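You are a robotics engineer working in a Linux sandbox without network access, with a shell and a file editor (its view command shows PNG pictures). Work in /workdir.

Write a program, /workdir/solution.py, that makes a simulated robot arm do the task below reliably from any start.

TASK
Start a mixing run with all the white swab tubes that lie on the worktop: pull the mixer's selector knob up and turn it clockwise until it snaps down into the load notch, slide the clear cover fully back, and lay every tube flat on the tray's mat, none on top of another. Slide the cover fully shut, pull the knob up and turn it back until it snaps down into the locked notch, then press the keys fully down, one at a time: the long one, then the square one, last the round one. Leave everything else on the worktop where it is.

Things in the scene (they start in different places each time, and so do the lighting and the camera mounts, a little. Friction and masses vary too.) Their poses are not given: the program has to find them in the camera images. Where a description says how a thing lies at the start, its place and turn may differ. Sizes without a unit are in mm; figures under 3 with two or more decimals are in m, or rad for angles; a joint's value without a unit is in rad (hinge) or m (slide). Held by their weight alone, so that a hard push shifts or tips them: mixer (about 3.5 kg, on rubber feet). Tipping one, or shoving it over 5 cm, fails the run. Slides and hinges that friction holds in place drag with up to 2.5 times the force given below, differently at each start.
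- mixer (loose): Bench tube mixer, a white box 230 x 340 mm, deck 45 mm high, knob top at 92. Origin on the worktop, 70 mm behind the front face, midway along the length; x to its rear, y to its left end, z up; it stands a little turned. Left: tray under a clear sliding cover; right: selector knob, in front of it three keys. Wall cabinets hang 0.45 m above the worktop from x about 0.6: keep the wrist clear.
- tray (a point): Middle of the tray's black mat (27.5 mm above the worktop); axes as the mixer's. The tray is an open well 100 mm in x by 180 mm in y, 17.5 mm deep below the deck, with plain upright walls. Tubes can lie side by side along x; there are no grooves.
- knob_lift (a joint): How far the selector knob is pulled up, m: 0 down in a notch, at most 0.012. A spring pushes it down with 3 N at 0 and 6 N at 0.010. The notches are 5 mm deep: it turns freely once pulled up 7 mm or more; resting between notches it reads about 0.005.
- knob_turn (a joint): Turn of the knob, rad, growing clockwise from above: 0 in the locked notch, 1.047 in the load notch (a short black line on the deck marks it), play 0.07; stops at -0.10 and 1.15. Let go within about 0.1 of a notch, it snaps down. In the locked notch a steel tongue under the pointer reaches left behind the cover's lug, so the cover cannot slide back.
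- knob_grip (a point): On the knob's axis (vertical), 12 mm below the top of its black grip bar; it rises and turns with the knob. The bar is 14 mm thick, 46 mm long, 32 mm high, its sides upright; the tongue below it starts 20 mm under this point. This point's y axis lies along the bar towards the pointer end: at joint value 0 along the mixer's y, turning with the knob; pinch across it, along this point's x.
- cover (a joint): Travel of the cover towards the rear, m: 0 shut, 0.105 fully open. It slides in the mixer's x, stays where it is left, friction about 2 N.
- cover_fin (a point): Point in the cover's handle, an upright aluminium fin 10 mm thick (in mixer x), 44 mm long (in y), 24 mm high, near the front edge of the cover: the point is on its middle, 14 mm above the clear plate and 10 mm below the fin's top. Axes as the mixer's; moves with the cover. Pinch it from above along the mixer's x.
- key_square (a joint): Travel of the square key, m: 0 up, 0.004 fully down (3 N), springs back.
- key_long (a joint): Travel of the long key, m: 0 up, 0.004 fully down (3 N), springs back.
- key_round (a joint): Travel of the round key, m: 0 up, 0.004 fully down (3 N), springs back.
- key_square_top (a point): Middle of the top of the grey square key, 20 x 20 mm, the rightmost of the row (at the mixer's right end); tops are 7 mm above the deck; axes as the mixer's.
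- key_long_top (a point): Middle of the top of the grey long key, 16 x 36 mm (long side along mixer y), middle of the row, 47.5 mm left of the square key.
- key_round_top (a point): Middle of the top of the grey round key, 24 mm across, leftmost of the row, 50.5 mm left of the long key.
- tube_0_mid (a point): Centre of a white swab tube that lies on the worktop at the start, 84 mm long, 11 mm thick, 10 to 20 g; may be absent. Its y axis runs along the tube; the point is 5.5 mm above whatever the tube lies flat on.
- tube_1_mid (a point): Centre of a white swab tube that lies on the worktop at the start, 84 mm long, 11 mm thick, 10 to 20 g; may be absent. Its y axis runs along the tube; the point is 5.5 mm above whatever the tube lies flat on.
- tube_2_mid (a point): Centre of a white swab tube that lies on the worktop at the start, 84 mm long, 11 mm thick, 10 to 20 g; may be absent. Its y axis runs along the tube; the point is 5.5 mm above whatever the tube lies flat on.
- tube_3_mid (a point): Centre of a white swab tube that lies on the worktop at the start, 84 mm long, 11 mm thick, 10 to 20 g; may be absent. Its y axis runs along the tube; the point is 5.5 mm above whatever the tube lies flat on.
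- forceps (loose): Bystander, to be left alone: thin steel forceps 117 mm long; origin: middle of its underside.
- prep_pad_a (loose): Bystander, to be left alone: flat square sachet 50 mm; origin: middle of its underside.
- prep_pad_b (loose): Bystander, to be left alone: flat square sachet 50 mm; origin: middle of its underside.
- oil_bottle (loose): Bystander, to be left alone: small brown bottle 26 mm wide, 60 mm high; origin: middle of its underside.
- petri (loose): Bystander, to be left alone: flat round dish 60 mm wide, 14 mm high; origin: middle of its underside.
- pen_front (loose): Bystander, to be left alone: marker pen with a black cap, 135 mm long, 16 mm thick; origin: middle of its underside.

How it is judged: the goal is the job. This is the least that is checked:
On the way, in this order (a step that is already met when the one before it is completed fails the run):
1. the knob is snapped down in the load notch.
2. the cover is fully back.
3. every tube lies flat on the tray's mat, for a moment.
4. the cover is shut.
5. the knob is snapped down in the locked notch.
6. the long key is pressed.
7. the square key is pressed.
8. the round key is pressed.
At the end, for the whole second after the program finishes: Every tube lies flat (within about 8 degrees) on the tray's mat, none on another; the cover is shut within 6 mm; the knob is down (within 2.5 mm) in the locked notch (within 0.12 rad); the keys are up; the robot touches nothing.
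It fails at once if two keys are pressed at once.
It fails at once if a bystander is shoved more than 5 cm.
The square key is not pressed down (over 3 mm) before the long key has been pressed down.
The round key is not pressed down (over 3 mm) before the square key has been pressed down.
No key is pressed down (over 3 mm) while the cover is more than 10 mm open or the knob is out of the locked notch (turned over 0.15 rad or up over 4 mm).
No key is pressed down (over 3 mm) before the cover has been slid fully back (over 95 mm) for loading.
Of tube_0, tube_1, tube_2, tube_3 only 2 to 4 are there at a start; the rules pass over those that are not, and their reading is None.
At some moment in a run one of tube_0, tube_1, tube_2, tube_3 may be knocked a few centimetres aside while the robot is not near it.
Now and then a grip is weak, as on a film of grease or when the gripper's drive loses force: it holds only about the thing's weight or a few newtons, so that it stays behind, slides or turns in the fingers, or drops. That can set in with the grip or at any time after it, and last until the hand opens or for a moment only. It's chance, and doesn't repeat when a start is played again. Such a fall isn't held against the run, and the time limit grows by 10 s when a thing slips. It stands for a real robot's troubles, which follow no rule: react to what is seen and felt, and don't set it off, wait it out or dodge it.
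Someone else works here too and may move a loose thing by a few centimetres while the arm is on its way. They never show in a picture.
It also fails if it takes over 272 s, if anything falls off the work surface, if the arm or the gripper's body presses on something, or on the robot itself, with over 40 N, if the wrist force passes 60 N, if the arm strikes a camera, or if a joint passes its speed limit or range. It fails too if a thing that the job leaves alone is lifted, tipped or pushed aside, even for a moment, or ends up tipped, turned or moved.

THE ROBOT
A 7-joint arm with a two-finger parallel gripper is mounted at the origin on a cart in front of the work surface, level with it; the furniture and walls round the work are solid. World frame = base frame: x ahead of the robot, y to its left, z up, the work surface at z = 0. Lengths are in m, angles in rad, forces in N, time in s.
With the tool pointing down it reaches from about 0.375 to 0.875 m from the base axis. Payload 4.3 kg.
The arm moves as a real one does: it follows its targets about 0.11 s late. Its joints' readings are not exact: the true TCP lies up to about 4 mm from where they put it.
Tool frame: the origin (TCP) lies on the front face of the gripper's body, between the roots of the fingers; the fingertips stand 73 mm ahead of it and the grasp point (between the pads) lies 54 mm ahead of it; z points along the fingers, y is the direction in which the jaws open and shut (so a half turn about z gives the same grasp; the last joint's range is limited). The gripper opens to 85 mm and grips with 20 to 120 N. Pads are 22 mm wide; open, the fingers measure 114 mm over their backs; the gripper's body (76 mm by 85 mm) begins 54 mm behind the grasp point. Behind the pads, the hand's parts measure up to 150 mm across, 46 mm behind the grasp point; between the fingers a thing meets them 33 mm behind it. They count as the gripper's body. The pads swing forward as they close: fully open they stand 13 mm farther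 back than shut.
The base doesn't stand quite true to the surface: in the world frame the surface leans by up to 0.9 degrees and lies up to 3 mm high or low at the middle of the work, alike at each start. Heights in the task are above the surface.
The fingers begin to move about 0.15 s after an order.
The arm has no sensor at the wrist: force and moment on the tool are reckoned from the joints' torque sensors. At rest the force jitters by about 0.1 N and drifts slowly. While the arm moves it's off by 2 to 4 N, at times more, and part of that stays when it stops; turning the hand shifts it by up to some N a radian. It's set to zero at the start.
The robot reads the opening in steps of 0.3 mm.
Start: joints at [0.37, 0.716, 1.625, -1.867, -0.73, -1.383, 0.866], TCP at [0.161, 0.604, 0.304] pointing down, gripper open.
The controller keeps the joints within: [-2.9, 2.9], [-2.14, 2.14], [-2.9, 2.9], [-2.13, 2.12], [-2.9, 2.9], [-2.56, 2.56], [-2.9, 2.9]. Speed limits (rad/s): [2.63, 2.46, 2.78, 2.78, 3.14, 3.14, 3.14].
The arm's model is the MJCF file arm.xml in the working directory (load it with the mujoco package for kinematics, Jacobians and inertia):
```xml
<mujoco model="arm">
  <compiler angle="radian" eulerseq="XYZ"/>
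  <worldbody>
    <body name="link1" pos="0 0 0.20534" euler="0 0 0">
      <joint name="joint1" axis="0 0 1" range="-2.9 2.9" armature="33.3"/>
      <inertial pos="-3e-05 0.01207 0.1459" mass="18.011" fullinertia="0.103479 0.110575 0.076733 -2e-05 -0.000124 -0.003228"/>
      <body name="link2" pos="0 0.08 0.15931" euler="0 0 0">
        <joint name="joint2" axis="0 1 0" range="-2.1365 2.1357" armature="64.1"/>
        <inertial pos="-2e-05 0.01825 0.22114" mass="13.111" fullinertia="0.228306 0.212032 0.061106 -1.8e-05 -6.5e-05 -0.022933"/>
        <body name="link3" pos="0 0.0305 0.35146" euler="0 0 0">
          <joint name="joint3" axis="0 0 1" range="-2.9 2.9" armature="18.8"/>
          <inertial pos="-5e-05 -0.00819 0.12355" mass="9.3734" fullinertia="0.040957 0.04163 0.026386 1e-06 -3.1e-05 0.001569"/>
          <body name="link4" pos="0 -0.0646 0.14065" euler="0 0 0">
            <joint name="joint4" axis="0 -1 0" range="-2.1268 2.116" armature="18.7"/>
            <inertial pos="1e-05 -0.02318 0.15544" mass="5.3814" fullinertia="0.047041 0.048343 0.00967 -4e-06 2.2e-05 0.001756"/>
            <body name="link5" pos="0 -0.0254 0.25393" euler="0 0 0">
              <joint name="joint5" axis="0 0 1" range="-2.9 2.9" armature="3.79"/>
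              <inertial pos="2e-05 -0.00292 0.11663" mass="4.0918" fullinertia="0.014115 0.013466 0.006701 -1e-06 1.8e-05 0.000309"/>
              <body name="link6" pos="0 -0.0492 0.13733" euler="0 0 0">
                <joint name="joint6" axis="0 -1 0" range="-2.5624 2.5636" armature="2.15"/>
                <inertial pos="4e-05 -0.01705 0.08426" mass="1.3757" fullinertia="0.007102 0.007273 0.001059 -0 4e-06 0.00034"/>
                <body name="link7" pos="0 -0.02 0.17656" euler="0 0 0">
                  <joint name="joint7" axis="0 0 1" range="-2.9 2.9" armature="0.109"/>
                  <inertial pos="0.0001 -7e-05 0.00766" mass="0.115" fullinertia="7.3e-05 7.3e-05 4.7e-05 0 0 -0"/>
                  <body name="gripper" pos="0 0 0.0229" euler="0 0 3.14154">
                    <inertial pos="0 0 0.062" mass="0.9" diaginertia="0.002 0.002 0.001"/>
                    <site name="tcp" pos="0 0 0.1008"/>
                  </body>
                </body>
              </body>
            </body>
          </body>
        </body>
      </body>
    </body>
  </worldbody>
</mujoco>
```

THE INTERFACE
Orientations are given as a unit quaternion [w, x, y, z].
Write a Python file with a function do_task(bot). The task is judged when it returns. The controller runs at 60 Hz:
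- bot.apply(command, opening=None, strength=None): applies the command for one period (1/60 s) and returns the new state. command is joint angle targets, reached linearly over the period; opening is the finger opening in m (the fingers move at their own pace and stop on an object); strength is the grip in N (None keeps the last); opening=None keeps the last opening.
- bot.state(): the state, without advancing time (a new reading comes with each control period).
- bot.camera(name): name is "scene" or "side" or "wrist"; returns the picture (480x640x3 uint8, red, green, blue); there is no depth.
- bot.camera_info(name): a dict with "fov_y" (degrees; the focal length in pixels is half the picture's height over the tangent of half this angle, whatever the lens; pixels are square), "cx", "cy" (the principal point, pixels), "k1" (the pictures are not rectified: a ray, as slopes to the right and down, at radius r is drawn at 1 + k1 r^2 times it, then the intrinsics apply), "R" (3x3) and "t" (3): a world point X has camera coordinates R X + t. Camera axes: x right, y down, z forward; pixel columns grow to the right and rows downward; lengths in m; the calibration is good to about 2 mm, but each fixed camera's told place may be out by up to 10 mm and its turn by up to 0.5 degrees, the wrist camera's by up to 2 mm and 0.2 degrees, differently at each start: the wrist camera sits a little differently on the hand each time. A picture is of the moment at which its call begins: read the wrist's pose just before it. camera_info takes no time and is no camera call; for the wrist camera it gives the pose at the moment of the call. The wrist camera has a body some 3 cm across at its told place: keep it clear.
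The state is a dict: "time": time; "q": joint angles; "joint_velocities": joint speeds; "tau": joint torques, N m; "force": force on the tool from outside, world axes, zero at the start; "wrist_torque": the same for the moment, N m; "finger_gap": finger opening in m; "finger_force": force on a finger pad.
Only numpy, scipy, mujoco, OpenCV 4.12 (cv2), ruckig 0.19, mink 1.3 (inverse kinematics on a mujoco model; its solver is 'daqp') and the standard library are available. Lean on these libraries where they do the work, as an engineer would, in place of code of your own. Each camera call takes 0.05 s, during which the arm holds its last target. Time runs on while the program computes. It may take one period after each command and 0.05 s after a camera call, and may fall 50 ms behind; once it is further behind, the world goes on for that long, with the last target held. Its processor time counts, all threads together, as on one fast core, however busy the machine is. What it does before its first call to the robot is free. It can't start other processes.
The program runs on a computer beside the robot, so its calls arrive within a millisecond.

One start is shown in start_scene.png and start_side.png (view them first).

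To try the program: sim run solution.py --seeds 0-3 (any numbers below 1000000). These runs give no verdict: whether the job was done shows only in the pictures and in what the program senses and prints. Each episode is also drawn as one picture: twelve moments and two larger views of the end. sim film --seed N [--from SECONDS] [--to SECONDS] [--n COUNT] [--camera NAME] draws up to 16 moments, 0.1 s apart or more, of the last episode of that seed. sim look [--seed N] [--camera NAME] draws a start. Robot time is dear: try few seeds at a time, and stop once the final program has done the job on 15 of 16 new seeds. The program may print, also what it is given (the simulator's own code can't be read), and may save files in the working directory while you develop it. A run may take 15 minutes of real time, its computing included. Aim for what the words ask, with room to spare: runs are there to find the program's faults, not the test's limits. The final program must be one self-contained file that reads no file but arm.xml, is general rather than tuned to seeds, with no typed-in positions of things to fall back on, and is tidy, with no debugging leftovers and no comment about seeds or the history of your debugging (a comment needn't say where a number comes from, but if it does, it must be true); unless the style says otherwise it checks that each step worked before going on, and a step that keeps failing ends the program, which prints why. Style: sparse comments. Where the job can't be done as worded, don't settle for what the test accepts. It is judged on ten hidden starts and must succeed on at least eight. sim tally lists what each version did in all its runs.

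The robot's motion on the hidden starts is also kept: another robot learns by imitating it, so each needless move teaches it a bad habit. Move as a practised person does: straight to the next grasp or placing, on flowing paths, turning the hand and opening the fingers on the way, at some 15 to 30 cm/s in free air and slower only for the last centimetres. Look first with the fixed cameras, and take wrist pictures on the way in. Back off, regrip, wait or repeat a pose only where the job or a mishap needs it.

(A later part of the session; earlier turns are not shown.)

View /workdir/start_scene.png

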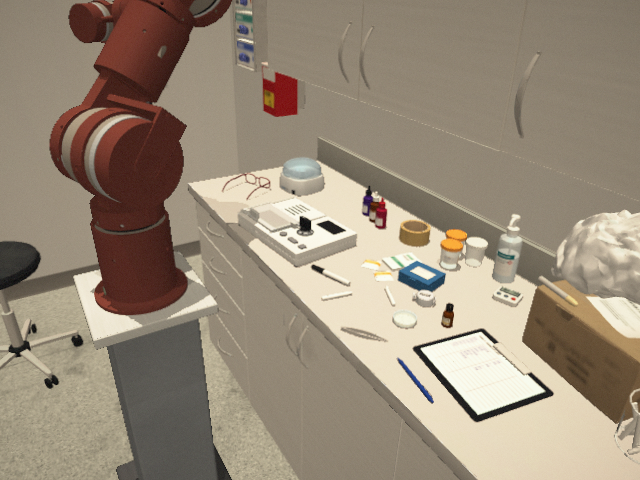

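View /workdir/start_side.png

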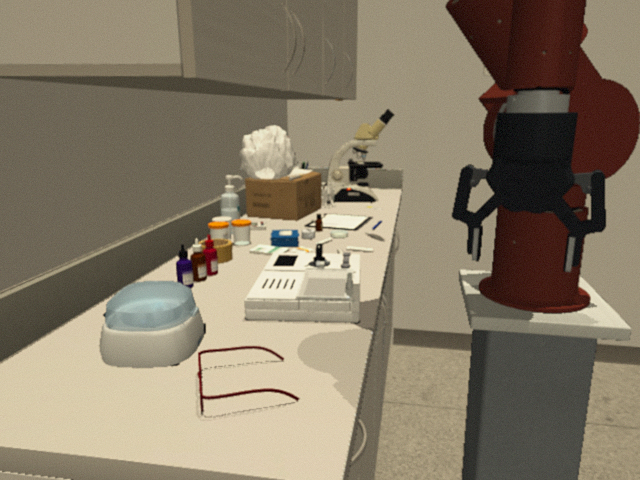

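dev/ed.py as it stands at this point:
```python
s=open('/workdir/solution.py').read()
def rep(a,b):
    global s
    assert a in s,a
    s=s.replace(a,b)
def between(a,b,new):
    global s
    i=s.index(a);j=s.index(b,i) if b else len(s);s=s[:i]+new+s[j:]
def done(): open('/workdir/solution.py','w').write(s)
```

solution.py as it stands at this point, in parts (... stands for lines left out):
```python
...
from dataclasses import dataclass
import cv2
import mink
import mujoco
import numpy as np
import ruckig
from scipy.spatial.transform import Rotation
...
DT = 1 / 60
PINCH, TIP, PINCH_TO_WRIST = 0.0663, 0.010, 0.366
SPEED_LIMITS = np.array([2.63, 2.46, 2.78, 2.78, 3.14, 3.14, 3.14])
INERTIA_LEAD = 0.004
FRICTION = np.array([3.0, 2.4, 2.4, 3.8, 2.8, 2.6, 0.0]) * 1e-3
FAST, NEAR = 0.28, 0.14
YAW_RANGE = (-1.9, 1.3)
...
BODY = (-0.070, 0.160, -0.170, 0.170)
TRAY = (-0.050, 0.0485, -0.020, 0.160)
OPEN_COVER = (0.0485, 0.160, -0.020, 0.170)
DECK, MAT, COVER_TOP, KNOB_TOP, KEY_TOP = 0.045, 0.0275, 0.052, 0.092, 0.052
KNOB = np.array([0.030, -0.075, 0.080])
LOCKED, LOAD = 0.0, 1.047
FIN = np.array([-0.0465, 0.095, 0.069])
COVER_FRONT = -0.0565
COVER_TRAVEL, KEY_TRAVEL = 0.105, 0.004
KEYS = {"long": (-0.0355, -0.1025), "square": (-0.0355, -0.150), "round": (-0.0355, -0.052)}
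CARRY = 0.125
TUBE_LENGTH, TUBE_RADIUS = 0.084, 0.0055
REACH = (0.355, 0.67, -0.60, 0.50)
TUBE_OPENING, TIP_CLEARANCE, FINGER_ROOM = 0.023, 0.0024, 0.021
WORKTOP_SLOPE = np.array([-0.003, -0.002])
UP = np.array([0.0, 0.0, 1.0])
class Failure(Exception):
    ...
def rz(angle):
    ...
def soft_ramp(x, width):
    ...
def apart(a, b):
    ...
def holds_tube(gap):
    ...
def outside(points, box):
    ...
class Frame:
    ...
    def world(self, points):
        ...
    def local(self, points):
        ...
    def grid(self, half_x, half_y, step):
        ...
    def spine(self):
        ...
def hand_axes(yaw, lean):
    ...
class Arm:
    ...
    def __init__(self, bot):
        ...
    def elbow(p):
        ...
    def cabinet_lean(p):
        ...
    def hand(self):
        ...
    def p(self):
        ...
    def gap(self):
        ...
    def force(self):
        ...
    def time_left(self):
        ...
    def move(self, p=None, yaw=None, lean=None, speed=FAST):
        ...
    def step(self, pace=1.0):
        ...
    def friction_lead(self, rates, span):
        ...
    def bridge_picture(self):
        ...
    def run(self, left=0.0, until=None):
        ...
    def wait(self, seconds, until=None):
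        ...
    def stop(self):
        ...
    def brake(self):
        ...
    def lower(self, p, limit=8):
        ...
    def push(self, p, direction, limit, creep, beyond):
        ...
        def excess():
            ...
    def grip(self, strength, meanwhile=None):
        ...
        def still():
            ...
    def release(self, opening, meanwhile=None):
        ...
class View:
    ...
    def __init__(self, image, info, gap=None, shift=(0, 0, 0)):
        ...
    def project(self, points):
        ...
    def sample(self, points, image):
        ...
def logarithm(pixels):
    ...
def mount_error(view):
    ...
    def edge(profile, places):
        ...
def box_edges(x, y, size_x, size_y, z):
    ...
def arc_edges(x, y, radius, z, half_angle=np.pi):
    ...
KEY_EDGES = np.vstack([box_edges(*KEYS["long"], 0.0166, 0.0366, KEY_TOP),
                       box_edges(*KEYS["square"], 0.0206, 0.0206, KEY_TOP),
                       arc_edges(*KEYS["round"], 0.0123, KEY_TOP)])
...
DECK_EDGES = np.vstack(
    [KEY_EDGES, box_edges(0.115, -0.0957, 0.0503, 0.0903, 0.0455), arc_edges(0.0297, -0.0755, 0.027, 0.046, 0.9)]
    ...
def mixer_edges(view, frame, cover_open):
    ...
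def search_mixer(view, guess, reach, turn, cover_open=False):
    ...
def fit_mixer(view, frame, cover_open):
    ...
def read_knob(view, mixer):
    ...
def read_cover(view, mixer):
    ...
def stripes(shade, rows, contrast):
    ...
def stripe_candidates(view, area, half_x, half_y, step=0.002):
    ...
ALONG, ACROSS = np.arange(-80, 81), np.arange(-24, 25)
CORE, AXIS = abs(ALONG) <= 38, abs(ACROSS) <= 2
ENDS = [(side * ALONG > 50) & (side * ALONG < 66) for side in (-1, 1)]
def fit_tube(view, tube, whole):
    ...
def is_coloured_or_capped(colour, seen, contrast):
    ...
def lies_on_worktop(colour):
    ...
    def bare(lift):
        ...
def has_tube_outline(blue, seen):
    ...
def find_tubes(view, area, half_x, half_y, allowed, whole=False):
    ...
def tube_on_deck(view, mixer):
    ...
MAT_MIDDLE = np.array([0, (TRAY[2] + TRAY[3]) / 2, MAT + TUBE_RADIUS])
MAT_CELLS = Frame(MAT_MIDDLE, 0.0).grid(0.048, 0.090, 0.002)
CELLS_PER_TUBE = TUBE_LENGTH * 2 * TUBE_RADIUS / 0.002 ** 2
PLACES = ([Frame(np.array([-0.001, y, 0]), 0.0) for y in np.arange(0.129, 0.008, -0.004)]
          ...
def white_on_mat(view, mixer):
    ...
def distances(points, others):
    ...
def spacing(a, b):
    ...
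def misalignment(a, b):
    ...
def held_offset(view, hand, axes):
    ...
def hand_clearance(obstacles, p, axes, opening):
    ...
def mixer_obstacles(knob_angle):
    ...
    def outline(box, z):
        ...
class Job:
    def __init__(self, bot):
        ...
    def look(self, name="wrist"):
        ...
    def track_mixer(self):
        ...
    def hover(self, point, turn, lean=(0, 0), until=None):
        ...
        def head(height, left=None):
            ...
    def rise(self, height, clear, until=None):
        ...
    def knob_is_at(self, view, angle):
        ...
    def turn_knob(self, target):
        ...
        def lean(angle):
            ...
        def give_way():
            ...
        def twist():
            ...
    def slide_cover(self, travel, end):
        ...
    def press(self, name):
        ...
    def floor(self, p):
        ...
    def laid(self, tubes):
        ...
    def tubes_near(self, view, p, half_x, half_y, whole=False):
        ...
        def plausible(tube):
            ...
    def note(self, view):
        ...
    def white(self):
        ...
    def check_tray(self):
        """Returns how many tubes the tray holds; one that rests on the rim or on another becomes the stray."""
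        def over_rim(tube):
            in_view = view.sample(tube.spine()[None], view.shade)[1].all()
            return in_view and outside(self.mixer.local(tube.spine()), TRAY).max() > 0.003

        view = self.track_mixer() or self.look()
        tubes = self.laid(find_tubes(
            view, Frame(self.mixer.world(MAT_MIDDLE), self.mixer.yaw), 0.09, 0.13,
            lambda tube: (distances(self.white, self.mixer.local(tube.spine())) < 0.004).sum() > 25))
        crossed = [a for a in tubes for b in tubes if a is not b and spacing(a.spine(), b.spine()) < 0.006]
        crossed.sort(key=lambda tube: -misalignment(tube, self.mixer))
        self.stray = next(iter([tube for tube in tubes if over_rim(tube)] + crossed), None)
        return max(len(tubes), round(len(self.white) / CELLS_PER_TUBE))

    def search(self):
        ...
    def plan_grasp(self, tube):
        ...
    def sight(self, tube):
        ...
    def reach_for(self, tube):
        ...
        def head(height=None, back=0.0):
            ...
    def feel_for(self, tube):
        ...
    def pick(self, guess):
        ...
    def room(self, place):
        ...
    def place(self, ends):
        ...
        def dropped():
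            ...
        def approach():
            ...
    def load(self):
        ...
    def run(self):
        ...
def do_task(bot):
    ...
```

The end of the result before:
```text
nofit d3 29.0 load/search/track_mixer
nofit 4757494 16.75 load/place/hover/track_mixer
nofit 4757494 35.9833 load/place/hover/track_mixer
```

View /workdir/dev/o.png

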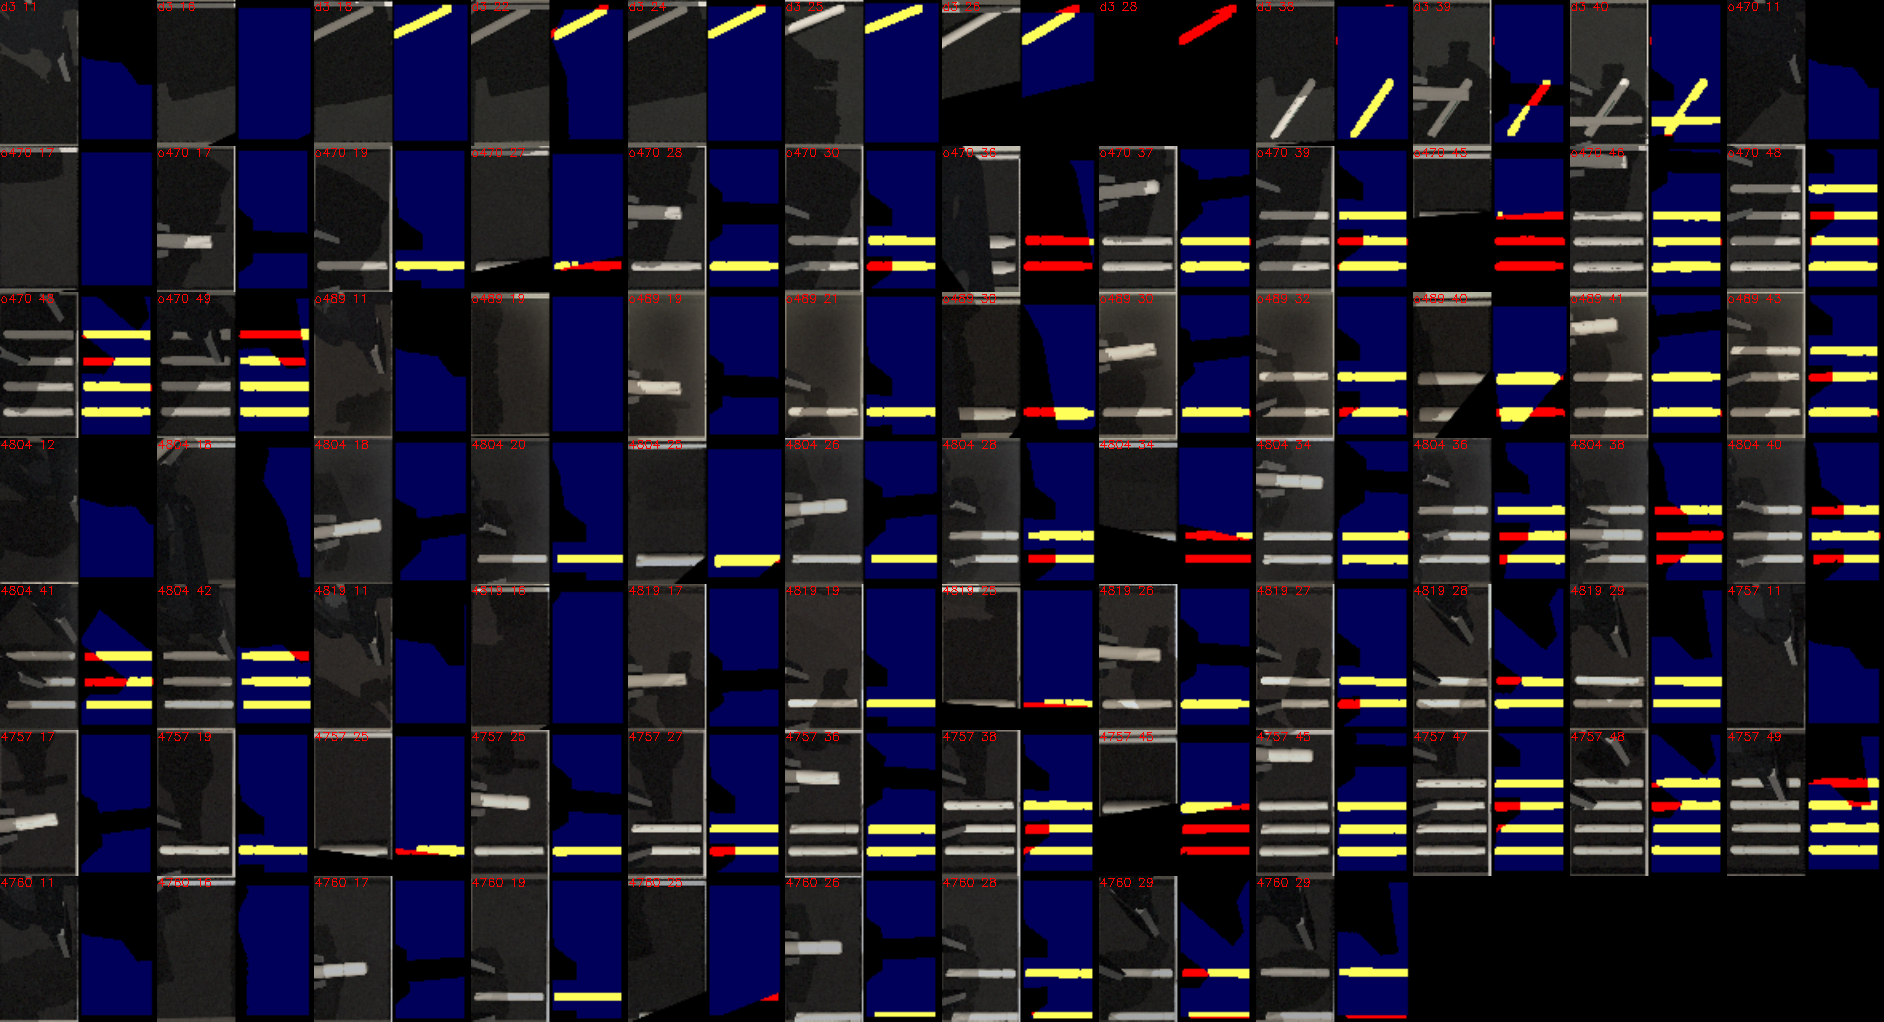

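```bash
cd /workdir/dev && python - <<'E'
from ed import *
rep("round(len(self.white) / CELLS_PER_TUBE))","int(len(self.white) / CELLS_PER_TUBE + 0.65))");done()
E
./go 1 dev/d1.py; ./go 3 dev/d2.py
```

```text
seed 1: stopped at 42.42 s: the force at the wrist passed 60 N (42.42 s, 0.31 s of it while the program computed)
  peaks (forces smoothed over 0.04 s; joint_speed as a share of its limit): {'wrist_N': 86.91, 'joint_speed': 0.46}; upsets: ['tube_2 knocked at 40.0 s']
  printed:
    log 4898421
    6.8 turn_knob ([0.4792, 0.1944, 0.0003], [[0.43, -0.31], [0.51, -0.24], [0.46, -0.4], [0.51, -0.12]])
    10.9 slide_cover ([0.4778, 0.1947, 0.0003], [[0.43, -0.31], [0.51, -0.24], [0.46, -0.4], [0.51, -0.12]])
    15.5 FORCED DROP [-0.046 -0.188  0.127]
    16.0 the tube got away; looking for it
    16.9 check_tray (0, [], 0, [[0.43, -0.31], [0.51, -0.24], [0.46, -0.4]])
    17.1 search [[-0.038, -0.103, 0.31]]
    22.3 the tube got away; looking for it
    23.8 check_tray (0, [], 0, [[0.51, -0.24], [0.43, -0.31], [0.46, -0.4]])
    24.0 search [[-0.04, -0.105, 0.31]]
    32.2 check_tray (1, [], 247, [[0.43, -0.31], [0.51, -0.24], [0.46, -0.4]])
    37.9 FORCED DROP [-0.034 -0.098  0.126]
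    38.4 the tube got away; looking for it
    39.3 check_tray (2, [], 342, [[0.43, -0.31], [0.46, -0.4]])
    39.3 search []
seed 1 drawn, picture: /workdir/pics/film_29_1.png
1 run
seed 3: ran (72.28 s, 0.21 s of it while the program computed)
  peaks (forces smoothed over 0.04 s; joint_speed as a share of its limit): {'wrist_N': 20.7, 'joint_speed': 0.49}; upsets: ['tube_0 was moved 25 mm at 12.5 s', 'tube_3 knocked at 33.3 s']
  printed:
    log 4687590
    7.0 turn_knob ([0.4715, 0.1186, 0.0001], [[0.49, -0.26], [0.5, -0.34], [0.44, -0.11]])
    11.2 slide_cover ([0.47, 0.1194, -0.0001], [[0.49, -0.26], [0.5, -0.34], [0.44, -0.11]])
    15.7 FORCED DROP [-0.04  -0.078  0.127]
    16.1 the tube got away; looking for it
    17.2 check_tray (1, [[-0.017, 0.014, -0.04]], 182, [[0.48, -0.24], [0.5, -0.34]])
    17.2 search [[-0.017, 0.014, -0.04]]
    25.1 check_tray (1, [], 224, [[0.48, -0.24], [0.5, -0.34]])
    30.1 FORCED DROP [-0.028 -0.15   0.126]
    30.6 the tube got away; looking for it
    31.6 check_tray (1, [], 258, [[0.5, -0.34]])
    31.8 search [[-0.019, -0.073, -0.84]]
    40.0 check_tray (2, [], 368, [[0.5, -0.34]])
    44.6 the tube got away; looking for it
    45.3 search [[-0.06, -0.46, 0.53]]
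    49.1 FORCED DROP [-0.015 -0.058  0.127]
    49.6 the tube got away; looking for it
    50.6 check_tray (3, [], 601, [])
    50.6 search []
    54.2 the cover is not at its stop; trying again
    57.8 slide_cover ([0.4702, 0.1185, -0.0002], [])
    62.9 turn_knob ([0.4714, 0.1188, -0.0], [])
    mixer [0.471 0.118 0.   ] 0.18
seed 3 drawn, picture: /workdir/pics/film_30_3.png
1 run
```

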